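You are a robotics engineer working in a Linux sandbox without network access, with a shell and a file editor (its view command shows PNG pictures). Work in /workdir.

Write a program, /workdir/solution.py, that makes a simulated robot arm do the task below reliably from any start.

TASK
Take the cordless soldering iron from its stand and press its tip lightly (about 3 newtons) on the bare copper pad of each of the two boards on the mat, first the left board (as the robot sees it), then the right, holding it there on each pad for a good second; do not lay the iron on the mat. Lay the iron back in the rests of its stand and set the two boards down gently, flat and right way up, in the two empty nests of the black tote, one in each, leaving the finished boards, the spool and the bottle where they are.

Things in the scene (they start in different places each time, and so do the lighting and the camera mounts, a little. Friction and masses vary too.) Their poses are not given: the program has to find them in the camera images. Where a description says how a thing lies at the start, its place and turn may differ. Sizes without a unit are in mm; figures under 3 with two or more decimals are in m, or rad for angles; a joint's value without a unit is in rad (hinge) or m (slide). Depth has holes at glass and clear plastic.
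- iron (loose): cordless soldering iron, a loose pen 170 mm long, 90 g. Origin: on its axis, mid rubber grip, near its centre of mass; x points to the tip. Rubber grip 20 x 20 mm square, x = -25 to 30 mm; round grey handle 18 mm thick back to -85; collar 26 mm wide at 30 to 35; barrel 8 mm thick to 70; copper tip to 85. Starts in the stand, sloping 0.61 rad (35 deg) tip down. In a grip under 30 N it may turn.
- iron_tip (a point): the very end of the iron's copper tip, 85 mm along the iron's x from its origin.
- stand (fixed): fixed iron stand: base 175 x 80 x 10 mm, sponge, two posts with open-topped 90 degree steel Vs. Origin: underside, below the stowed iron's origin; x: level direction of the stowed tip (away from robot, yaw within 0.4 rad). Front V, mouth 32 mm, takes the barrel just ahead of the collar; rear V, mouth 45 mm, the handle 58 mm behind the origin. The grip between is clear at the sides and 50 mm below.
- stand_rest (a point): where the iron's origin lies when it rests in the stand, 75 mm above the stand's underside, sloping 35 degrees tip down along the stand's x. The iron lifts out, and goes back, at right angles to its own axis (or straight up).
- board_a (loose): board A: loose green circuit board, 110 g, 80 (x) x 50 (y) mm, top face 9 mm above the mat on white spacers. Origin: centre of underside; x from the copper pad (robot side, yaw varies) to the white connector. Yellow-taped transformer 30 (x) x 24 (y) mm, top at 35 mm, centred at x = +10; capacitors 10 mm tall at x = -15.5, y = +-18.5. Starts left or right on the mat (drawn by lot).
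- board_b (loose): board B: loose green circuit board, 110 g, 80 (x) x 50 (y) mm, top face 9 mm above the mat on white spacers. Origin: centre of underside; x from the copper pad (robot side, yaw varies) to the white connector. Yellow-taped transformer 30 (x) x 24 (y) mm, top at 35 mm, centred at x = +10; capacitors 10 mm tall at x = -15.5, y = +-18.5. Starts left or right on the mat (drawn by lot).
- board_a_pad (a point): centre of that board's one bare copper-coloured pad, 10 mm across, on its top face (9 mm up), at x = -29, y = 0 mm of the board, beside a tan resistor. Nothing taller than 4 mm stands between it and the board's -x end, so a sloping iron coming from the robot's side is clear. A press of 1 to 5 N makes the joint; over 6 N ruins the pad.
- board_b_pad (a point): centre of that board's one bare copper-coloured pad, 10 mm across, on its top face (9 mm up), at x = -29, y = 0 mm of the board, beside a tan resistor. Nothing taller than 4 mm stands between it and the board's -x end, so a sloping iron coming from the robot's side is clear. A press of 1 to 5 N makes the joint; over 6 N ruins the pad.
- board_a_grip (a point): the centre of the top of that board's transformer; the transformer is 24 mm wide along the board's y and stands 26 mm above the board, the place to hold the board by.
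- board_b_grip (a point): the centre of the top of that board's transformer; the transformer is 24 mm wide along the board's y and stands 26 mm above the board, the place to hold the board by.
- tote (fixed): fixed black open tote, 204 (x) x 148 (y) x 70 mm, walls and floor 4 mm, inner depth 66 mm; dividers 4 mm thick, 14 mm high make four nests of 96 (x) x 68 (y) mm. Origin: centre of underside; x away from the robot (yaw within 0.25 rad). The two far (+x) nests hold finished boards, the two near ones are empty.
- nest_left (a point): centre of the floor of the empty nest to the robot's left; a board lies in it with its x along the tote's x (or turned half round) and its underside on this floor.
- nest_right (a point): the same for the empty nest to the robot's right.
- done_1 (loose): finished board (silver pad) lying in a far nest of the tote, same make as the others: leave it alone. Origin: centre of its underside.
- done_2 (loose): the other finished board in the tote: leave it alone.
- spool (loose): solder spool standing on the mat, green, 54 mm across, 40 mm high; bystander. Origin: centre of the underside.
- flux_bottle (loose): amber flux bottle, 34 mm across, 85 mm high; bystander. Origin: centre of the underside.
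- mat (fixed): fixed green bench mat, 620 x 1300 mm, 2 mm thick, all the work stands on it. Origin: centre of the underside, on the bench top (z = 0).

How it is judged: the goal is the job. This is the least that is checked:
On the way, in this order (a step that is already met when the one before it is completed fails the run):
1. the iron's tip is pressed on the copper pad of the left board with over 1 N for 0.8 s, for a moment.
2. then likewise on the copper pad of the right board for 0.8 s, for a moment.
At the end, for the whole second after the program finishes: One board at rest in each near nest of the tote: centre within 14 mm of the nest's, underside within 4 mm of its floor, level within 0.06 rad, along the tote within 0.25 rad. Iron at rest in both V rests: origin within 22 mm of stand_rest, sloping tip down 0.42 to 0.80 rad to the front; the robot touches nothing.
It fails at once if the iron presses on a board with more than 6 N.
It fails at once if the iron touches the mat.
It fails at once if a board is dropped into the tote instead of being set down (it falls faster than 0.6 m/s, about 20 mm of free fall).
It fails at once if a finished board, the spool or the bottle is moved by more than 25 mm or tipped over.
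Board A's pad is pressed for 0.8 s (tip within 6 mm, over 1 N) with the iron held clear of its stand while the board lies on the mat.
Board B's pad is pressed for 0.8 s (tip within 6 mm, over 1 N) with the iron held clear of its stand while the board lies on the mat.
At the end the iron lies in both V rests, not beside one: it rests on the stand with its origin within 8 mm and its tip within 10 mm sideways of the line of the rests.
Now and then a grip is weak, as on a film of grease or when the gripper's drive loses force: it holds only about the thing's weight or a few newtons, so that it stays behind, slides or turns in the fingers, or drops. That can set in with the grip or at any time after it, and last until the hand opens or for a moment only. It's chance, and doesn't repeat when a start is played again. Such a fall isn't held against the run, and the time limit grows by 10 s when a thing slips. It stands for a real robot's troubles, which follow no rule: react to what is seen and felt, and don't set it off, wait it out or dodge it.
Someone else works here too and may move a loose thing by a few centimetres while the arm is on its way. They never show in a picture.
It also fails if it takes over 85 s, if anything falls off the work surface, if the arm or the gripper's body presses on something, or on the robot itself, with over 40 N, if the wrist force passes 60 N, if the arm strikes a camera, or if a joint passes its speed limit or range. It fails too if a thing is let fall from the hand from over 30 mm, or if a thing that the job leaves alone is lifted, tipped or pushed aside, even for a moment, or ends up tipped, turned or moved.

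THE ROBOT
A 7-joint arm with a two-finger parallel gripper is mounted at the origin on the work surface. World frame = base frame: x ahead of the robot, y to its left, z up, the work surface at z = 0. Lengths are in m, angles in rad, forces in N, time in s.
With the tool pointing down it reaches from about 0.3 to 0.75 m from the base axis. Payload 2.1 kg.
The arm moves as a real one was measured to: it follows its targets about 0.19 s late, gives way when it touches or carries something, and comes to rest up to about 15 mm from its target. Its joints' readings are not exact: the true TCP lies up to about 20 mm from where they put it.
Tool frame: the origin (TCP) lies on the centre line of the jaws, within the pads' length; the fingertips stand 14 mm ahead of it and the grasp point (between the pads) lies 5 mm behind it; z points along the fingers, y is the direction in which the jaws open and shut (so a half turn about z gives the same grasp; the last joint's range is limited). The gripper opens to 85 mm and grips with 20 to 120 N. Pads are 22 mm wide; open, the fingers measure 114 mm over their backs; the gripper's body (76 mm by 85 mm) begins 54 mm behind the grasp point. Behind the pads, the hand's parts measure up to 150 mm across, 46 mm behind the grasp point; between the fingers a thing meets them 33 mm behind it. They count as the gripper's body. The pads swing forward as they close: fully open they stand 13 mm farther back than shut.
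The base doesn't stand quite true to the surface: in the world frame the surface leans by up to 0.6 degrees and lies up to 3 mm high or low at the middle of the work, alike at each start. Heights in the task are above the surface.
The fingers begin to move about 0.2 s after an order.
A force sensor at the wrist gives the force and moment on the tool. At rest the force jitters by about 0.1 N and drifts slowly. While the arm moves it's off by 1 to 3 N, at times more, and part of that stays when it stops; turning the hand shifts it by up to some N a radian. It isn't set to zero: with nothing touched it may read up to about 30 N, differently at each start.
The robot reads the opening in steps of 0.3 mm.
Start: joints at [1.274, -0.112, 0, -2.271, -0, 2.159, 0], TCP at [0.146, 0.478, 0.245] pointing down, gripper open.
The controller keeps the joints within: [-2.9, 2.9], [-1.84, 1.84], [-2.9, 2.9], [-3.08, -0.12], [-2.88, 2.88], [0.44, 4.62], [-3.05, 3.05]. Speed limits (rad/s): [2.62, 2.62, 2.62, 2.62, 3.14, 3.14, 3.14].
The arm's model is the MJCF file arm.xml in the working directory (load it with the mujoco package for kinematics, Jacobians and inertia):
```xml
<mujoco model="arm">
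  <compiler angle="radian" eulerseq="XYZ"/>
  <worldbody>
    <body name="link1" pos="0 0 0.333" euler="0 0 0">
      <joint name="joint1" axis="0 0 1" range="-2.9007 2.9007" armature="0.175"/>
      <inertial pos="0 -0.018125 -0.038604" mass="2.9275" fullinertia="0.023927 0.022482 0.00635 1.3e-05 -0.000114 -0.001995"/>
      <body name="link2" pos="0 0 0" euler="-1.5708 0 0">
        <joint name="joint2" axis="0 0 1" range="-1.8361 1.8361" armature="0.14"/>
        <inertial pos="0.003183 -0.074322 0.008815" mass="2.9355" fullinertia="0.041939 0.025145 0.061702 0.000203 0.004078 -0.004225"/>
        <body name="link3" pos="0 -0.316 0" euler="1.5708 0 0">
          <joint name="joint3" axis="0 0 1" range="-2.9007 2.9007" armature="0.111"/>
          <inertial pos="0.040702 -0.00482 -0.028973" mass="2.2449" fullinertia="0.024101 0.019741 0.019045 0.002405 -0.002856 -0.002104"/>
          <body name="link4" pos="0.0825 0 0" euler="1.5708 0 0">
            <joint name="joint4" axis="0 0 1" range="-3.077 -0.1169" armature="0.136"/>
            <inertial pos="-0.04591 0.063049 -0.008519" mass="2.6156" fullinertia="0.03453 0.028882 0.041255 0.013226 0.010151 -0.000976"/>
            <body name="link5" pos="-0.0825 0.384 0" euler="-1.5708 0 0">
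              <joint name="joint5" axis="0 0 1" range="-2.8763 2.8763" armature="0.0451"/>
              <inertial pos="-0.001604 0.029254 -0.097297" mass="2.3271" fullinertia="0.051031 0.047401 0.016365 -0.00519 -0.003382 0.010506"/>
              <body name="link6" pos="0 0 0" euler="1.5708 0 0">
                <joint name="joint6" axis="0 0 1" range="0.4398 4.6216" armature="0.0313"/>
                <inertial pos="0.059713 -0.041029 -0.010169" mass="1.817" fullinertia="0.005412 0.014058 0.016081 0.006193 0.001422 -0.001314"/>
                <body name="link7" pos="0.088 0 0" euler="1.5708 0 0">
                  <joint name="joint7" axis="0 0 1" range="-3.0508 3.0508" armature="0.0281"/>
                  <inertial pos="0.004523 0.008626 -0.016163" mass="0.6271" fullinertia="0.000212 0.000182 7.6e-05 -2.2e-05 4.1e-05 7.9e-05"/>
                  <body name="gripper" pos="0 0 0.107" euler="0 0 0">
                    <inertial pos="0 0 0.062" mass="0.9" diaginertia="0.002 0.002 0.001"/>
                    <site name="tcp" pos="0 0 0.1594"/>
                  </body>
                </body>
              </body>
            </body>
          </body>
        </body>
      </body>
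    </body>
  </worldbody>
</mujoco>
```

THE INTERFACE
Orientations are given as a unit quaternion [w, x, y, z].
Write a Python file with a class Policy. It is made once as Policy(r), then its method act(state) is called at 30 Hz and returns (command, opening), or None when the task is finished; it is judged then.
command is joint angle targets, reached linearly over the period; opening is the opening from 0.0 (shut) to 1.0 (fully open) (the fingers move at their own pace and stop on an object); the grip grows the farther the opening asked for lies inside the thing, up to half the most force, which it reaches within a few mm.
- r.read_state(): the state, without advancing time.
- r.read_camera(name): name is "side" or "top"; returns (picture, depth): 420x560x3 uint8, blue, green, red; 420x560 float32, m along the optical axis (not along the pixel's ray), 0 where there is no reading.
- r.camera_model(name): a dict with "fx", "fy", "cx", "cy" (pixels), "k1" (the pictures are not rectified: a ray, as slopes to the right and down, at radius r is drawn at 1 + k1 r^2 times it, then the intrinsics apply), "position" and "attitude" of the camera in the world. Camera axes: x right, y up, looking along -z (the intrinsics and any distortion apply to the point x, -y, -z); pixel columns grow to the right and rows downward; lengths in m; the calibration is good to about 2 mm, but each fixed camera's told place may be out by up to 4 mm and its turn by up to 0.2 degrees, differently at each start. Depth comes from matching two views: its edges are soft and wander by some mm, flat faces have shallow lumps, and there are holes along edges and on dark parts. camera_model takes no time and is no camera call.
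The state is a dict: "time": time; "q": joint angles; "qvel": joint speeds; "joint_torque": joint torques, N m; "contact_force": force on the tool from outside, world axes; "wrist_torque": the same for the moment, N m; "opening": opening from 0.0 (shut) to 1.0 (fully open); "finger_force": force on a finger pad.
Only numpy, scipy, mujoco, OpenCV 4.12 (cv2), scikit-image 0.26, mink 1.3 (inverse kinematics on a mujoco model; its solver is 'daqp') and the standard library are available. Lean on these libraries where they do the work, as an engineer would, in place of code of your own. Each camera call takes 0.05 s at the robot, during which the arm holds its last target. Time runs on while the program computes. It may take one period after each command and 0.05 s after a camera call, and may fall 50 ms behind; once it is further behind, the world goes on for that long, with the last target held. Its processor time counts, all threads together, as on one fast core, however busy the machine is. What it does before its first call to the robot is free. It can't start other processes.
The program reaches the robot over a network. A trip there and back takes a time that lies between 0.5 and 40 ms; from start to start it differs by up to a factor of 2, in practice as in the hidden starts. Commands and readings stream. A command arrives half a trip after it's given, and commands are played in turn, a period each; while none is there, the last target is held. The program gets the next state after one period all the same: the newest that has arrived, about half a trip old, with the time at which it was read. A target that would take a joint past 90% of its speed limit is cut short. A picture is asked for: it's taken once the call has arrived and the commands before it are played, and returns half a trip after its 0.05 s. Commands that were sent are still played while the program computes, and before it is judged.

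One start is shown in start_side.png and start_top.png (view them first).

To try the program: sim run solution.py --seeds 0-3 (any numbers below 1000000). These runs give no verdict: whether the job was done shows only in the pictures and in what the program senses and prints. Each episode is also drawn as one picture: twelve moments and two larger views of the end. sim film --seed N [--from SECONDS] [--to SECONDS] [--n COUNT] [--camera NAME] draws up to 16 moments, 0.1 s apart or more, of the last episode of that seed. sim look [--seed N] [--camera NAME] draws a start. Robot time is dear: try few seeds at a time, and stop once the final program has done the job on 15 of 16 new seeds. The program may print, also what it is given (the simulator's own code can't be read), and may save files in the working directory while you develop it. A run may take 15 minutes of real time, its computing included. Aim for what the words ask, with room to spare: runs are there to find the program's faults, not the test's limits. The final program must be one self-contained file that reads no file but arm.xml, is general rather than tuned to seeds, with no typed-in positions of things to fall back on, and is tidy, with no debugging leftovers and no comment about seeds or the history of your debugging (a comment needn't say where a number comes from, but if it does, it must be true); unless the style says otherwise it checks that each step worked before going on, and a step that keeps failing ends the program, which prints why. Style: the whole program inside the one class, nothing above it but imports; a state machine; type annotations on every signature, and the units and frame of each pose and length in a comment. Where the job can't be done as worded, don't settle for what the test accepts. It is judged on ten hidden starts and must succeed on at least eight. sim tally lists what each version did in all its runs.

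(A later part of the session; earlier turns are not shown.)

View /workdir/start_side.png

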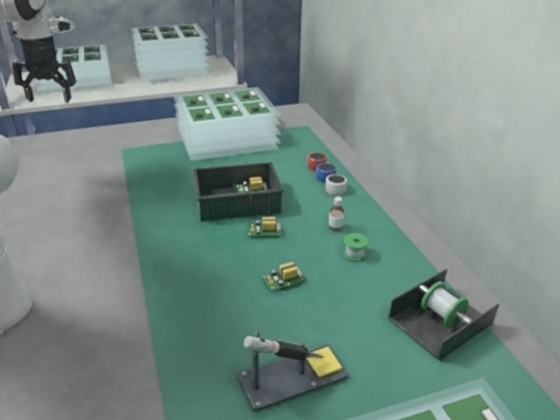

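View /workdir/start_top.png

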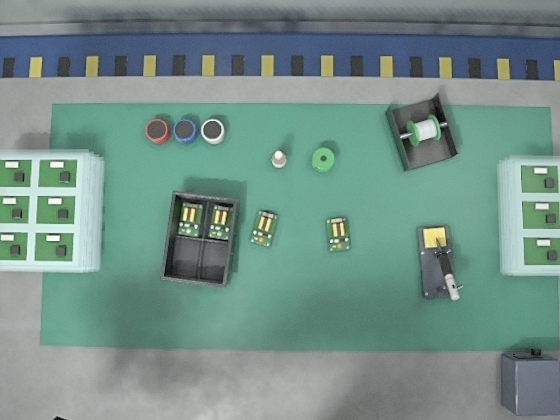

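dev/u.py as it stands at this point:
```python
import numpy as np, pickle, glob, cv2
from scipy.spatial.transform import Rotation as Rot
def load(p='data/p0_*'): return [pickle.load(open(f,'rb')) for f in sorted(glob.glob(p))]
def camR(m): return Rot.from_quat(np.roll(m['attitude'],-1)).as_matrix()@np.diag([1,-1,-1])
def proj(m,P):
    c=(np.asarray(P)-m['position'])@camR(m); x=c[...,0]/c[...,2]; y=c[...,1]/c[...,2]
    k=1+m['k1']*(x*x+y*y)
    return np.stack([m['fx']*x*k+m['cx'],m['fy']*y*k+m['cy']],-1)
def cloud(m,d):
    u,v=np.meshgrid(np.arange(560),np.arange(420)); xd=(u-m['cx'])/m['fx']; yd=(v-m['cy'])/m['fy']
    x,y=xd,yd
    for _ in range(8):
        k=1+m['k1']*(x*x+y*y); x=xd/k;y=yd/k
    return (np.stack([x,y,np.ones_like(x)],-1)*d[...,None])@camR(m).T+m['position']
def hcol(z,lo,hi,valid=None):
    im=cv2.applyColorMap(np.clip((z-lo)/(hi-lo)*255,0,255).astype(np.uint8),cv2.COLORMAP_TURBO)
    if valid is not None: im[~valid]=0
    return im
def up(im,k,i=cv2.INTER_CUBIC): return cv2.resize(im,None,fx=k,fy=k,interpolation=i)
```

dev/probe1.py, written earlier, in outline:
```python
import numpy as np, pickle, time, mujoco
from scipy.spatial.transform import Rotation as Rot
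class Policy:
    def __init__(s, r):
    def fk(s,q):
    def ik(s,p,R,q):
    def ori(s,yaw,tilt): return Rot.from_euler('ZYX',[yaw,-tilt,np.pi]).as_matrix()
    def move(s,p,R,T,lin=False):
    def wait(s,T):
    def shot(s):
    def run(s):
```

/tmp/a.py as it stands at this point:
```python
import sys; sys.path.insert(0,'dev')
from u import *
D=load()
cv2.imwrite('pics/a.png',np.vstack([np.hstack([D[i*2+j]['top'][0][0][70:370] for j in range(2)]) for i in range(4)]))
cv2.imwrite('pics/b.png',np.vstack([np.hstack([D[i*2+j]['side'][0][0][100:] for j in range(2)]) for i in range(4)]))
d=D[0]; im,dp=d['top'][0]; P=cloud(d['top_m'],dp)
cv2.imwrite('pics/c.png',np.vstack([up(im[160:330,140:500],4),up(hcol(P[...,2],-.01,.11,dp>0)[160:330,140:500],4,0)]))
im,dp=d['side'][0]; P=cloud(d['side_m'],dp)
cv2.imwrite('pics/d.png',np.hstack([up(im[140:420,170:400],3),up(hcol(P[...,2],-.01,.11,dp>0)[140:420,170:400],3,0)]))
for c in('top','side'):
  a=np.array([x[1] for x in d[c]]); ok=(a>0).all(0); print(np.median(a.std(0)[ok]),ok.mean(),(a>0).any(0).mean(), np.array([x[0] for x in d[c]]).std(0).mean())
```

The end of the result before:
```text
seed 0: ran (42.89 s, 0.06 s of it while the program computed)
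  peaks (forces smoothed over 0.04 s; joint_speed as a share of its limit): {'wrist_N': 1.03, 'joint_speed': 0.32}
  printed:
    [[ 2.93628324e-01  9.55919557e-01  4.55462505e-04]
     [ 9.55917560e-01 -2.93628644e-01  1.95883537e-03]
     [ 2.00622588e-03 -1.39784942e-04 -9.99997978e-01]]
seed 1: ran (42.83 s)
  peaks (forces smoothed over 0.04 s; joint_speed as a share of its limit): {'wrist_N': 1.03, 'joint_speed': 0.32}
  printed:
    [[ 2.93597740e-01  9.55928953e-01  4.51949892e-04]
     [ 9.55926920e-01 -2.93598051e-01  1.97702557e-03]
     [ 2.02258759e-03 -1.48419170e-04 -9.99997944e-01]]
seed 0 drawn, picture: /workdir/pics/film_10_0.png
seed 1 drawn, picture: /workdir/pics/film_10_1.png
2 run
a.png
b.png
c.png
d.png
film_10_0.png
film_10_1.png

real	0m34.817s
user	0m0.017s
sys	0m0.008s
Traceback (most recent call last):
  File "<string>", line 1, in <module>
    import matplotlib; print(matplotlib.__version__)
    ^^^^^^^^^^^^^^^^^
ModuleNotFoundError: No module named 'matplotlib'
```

```bash
cd /workdir; cat >> dev/u.py <<'E'
def plot(t,panels,W=1500,H=210):
    out=[]; cols=[(0,0,220),(0,150,0),(220,0,0),(0,140,255),(200,0,200),(120,120,0),(0,0,0)]
    t=np.asarray(t)
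    for name,Y in panels:
        Y=np.asarray(Y,float).reshape(len(t),-1); im=np.full((H,W,3),255,np.uint8); lo,hi=np.nanmin(Y),np.nanmax(Y)+1e-9
        X=lambda a:(60+(a-t[0])/(t[-1]-t[0])*(W-70)); Z=lambda a:H-15-(a-lo)/(hi-lo)*(H-25)
        def ticks(a,b,n):
            s=10**np.floor(np.log10((b-a)/n)); s*=[k for k in(1,2,5,10) if (b-a)/(s*k)<=n][0]; return np.arange(np.ceil(a/s),b/s)*s
        for v in ticks(lo,hi,8): cv2.line(im,(60,int(Z(v))),(W,int(Z(v))),(220,)*3); cv2.putText(im,f'{v:.4g}',(2,int(Z(v))+4),0,.4,(0,0,0))
        for v in ticks(t[0],t[-1],30): cv2.line(im,(int(X(v)),0),(int(X(v)),H-15),(220,)*3); cv2.putText(im,f'{v:.4g}',(int(X(v))-8,H-3),0,.4,(0,0,0))
        for k in range(Y.shape[1]): cv2.polylines(im,[np.c_[X(t),Z(Y[:,k])].astype(np.int32)],False,cols[k%7],1,cv2.LINE_AA)
        cv2.putText(im,name,(70,14),0,.5,(0,0,0)); out.append(im)
    return np.vstack(out)
def col(L,k): return np.array([l[k] for l in L])
def crop(im,c,w,h):
    return cv2.getRectSubPix(im,(w,h),(float(round(c[0]))-.5,float(round(c[1]))-.5))
E
cat > /tmp/a.py <<'E'
import sys; sys.path.insert(0,'dev')
from u import *
from probe1 import Policy
D=load('data/p1_*'); d=D[0]; L=d['log']; t=col(L,'time')
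F=col(L,'contact_force');M=col(L,'wrist_torque')
pan=[('p-pc mm',1e3*(col(L,'p')-col(L,'pc')).clip(-.02,.02)),('q-cmd',(col(L,'q')-col(L,'cmd')).clip(-.03,.03)),('F',F-F[0]),('M',M-M[0]),('op',col(L,'opening'))]
k=t>24
a=plot(t,pan); b=plot(t[k],[('z',1e3*np.c_[col(L,'p')[k,2],col(L,'pc')[k,2]]),('F',(F-F[k][0])[k])])
cv2.imwrite('pics/a.png',np.vstack([a,b]))
P=Policy(None); rows=[]
for c in('top','side'):
  ims=[up(crop(s[c][0],proj(d[c+'_m'],P.fk(s['state']['q'])[0]+[0,0,.04]),110,110),3.5) for s in d['shots']]
  rows+=[np.hstack(ims[:4]),np.hstack(ims[4:])]
cv2.imwrite('pics/b.png',np.vstack(rows))
E
python /tmp/a.py
```

View /workdir/pics/a.png

View /workdir/pics/b.png

View /workdir/pics/film_10_0.png

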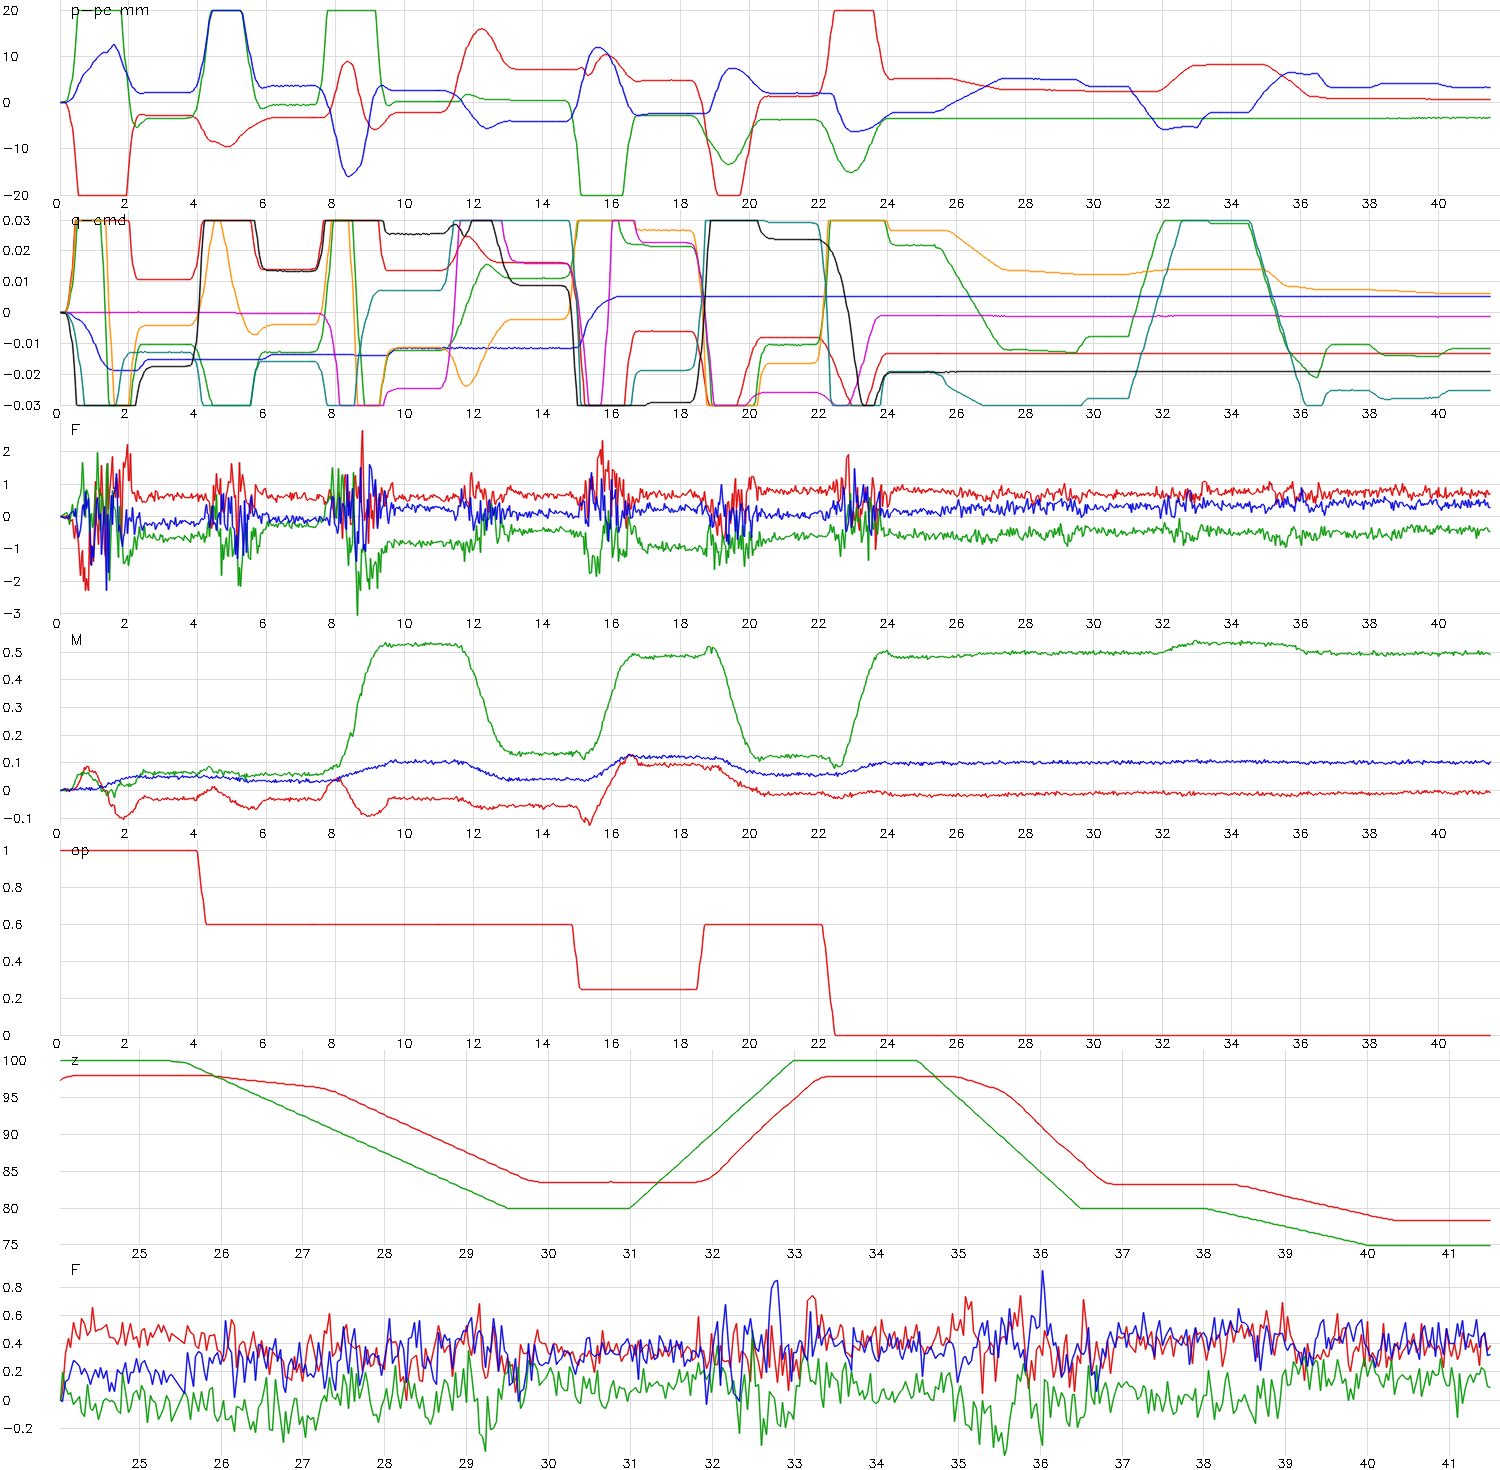

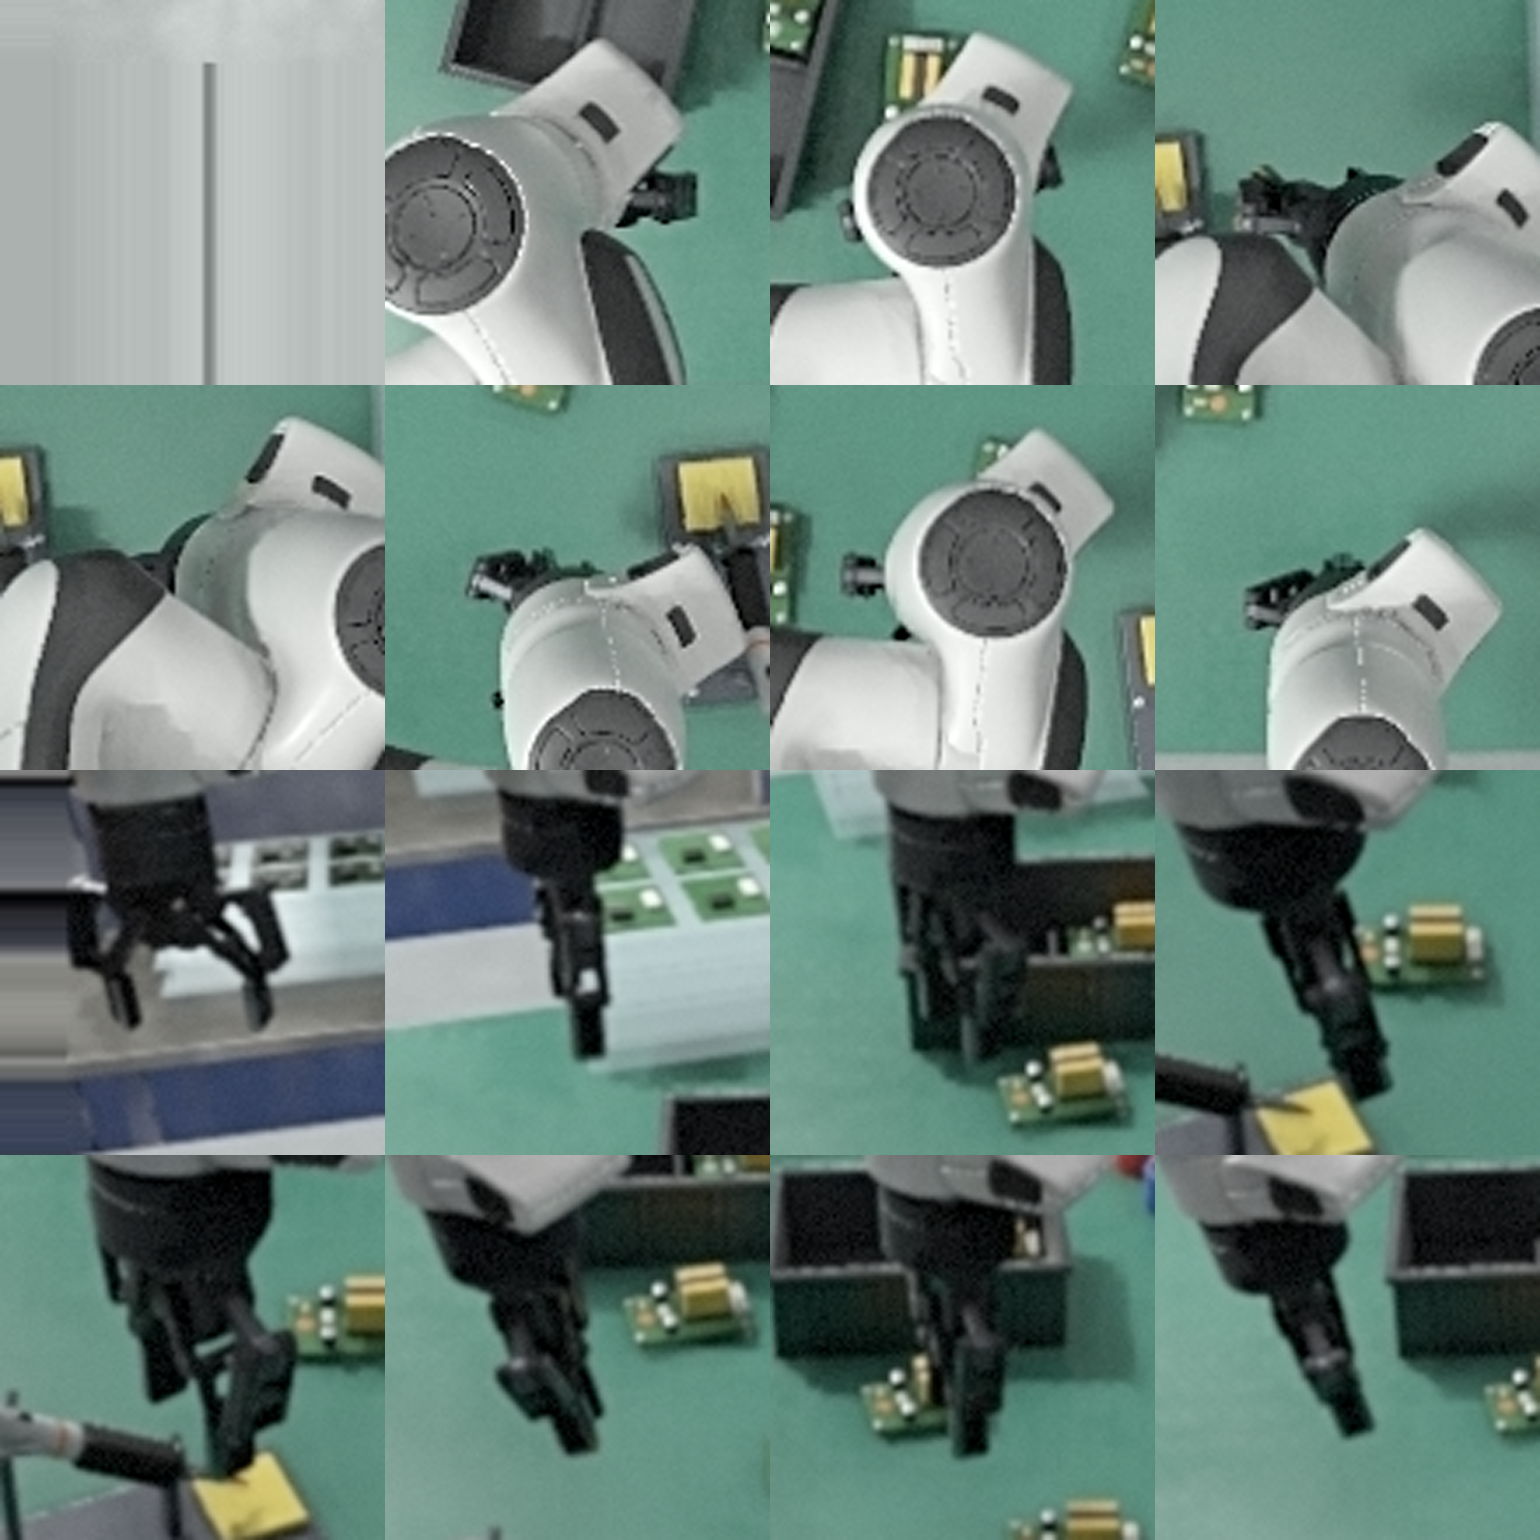

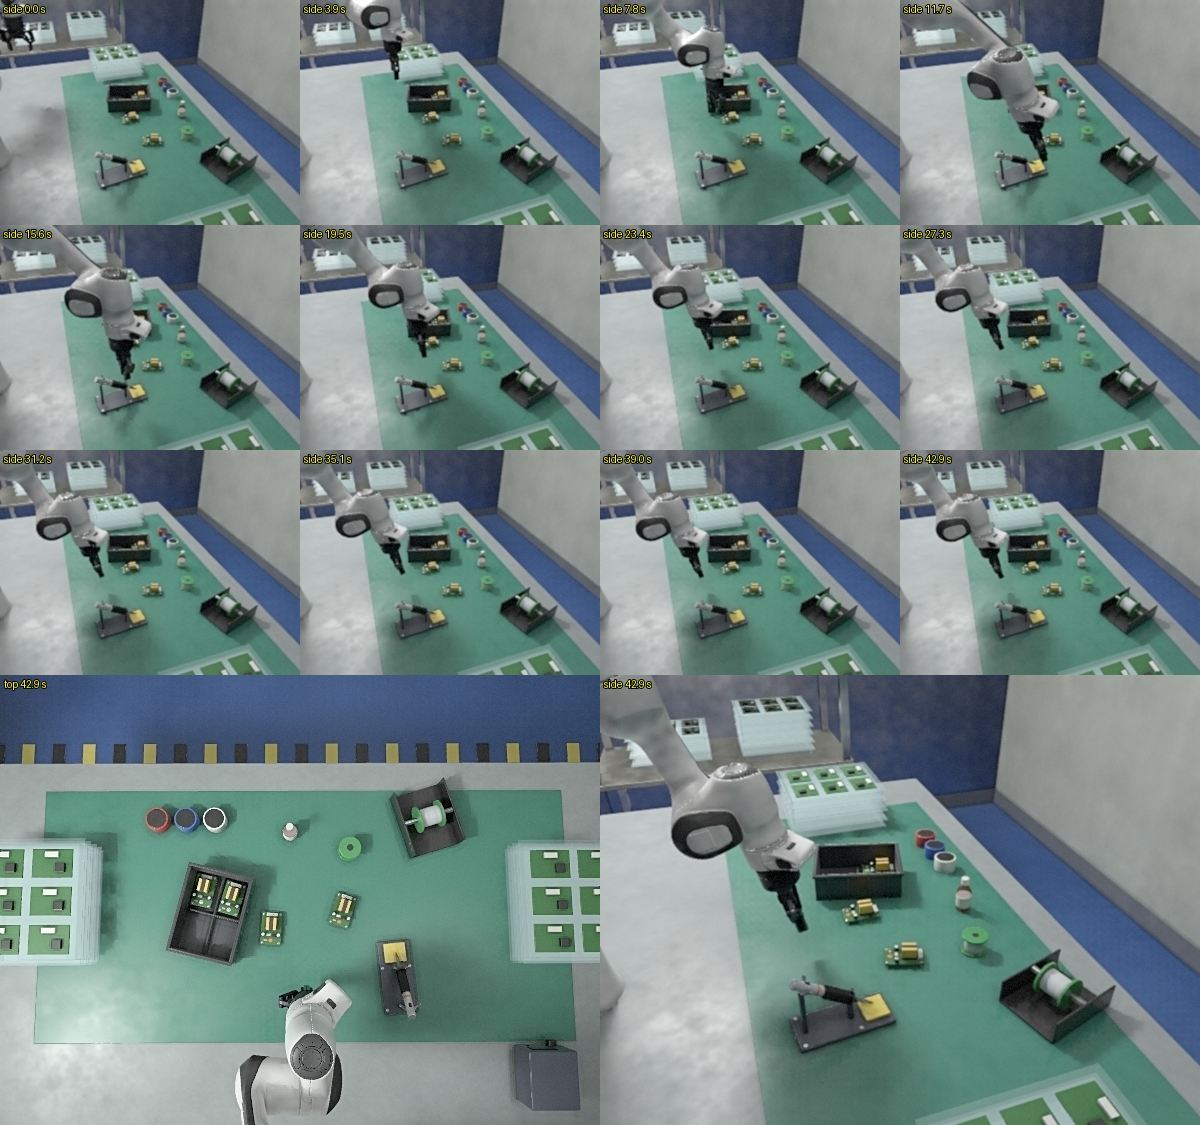

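```bash
cd /workdir; cat > /tmp/a.py <<'E'
import sys; sys.path.insert(0,'dev')
from u import *
import mujoco
from probe1 import Policy
np.set_printoptions(precision=3,suppress=True,linewidth=160)
D=load('data/p1_*'); P=Policy(None); pans=[]
for d in D:
  L=d['log']; t=col(L,'time'); q=col(L,'q'); v=col(L,'qvel'); c=col(L,'cmd'); tau=col(L,'joint_torque')
  G=[];T=[]
  for i in range(len(t)):
    J=P.fk(q[i])[2]; P.d.qvel[:]=v[i]; mujoco.mj_forward(P.m,P.d); G.append(P.d.qfrc_bias.copy())
    K=np.diag([40,30,50,25,35,25,10])+J.T@np.diag([400,400,400,15,15,15])@J
    T.append(K@(c[i]-q[i]))
  G=np.array(G);T=np.array(T)
  pans+=[('tau-g',(tau-G).clip(-3,3)),('K e',T.clip(-2,2))]
  for s in d['shots'][1:]:
    i=np.searchsorted(t,s['state']['time'])-3; print(c[i]-q[i],T[i],(tau-G)[i])
  print(np.diff(t)[:20])
cv2.imwrite('pics/a.png',plot(t,pans,H=330))
E
python /tmp/a.py
```

View /workdir/pics/a.png

```text
[-0.011  0.01   0.015  0.004 -0.     0.013  0.018] [-0.245  0.431  0.935  0.537  0.219  0.764  0.372] [-0.144  0.519  1.032  0.071  0.12   0.436  0.36 ]
[-0.014  0.013  0.014  0.004  0.     0.016 -0.013] [-0.337  0.688  0.912  0.38  -0.123  0.733 -0.325] [-0.283  0.801  0.991 -0.143 -0.154  0.435 -0.352]
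[-0.014  0.012  0.012  0.011  0.025 -0.007 -0.025] [-0.273  0.912  0.875  0.099  0.956 -0.279 -0.28 ] [-0.592  0.807  0.574 -0.064  0.91  -0.366 -0.306]
[-0.016 -0.011  0.012  0.002 -0.016 -0.032 -0.009] [-1.331 -0.547 -0.155 -0.606 -1.041 -1.527 -0.318] [-0.793 -1.156  0.448 -0.023 -0.855 -1.086 -0.35 ]
[ 0.006 -0.022 -0.005 -0.027 -0.023  0.019  0.029] [ 0.427 -0.819 -0.078 -1.244 -0.735  0.33   0.385] [ 0.588 -1.087  0.089 -1.551 -0.822  0.477  0.345]
[ 0.008  0.011 -0.005  0.016  0.026 -0.029 -0.024] [ 1.164  1.297  0.684 -0.63   1.092 -1.33  -0.323] [ 0.881  0.912  0.386 -0.117  0.942 -1.103 -0.352]
[ 0.013 -0.022 -0.005 -0.026  0.001  0.019  0.019] [ 0.938 -0.76   0.103 -1.254  0.175  0.338  0.384] [ 0.891 -0.998  0.09  -1.591  0.108  0.475  0.344]
[0.15  0.033 0.033 0.033 0.033 0.033 0.033 0.033 0.033 0.033 0.033 0.033 0.033 0.033 0.033 0.033 0.033 0.033 0.033 0.033]
[-0.011  0.01   0.015  0.004 -0.     0.013  0.018] [-0.25   0.419  0.929  0.553  0.217  0.77   0.372] [-0.133  0.53   1.041  0.078  0.134  0.43   0.343]
[-0.014  0.013  0.014  0.004  0.     0.016 -0.013] [-0.334  0.685  0.915  0.384 -0.123  0.737 -0.326] [-0.263  0.781  1.001 -0.13  -0.157  0.437 -0.351]
[-0.014  0.012  0.012  0.011  0.025 -0.007 -0.025] [-0.272  0.918  0.875  0.091  0.956 -0.282 -0.28 ] [-0.586  0.804  0.57  -0.08   0.912 -0.367 -0.319]
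[-0.016 -0.011  0.012  0.002 -0.016 -0.032 -0.009] [-1.325 -0.542 -0.15  -0.61  -1.04  -1.528 -0.318] [-0.786 -1.156  0.45  -0.023 -0.852 -1.08  -0.349]
[ 0.006 -0.021 -0.005 -0.027 -0.023  0.019  0.029] [ 0.426 -0.813 -0.079 -1.249 -0.735  0.327  0.385] [ 0.586 -1.078  0.093 -1.557 -0.816  0.481  0.353]
[ 0.008  0.011 -0.005  0.016  0.026 -0.029 -0.024] [ 1.167  1.304  0.689 -0.635  1.094 -1.331 -0.323] [ 0.874  0.913  0.381 -0.116  0.946 -1.098 -0.343]
[ 0.013 -0.022 -0.005 -0.026  0.001  0.019  0.019] [ 0.937 -0.761  0.104 -1.253  0.175  0.338  0.384] [ 0.874 -0.986  0.08  -1.587  0.117  0.478  0.353]
[0.158 0.033 0.033 0.033 0.033 0.033 0.033 0.033 0.033 0.033 0.033 0.033 0.033 0.033 0.033 0.033 0.033 0.033 0.033 0.033]
```

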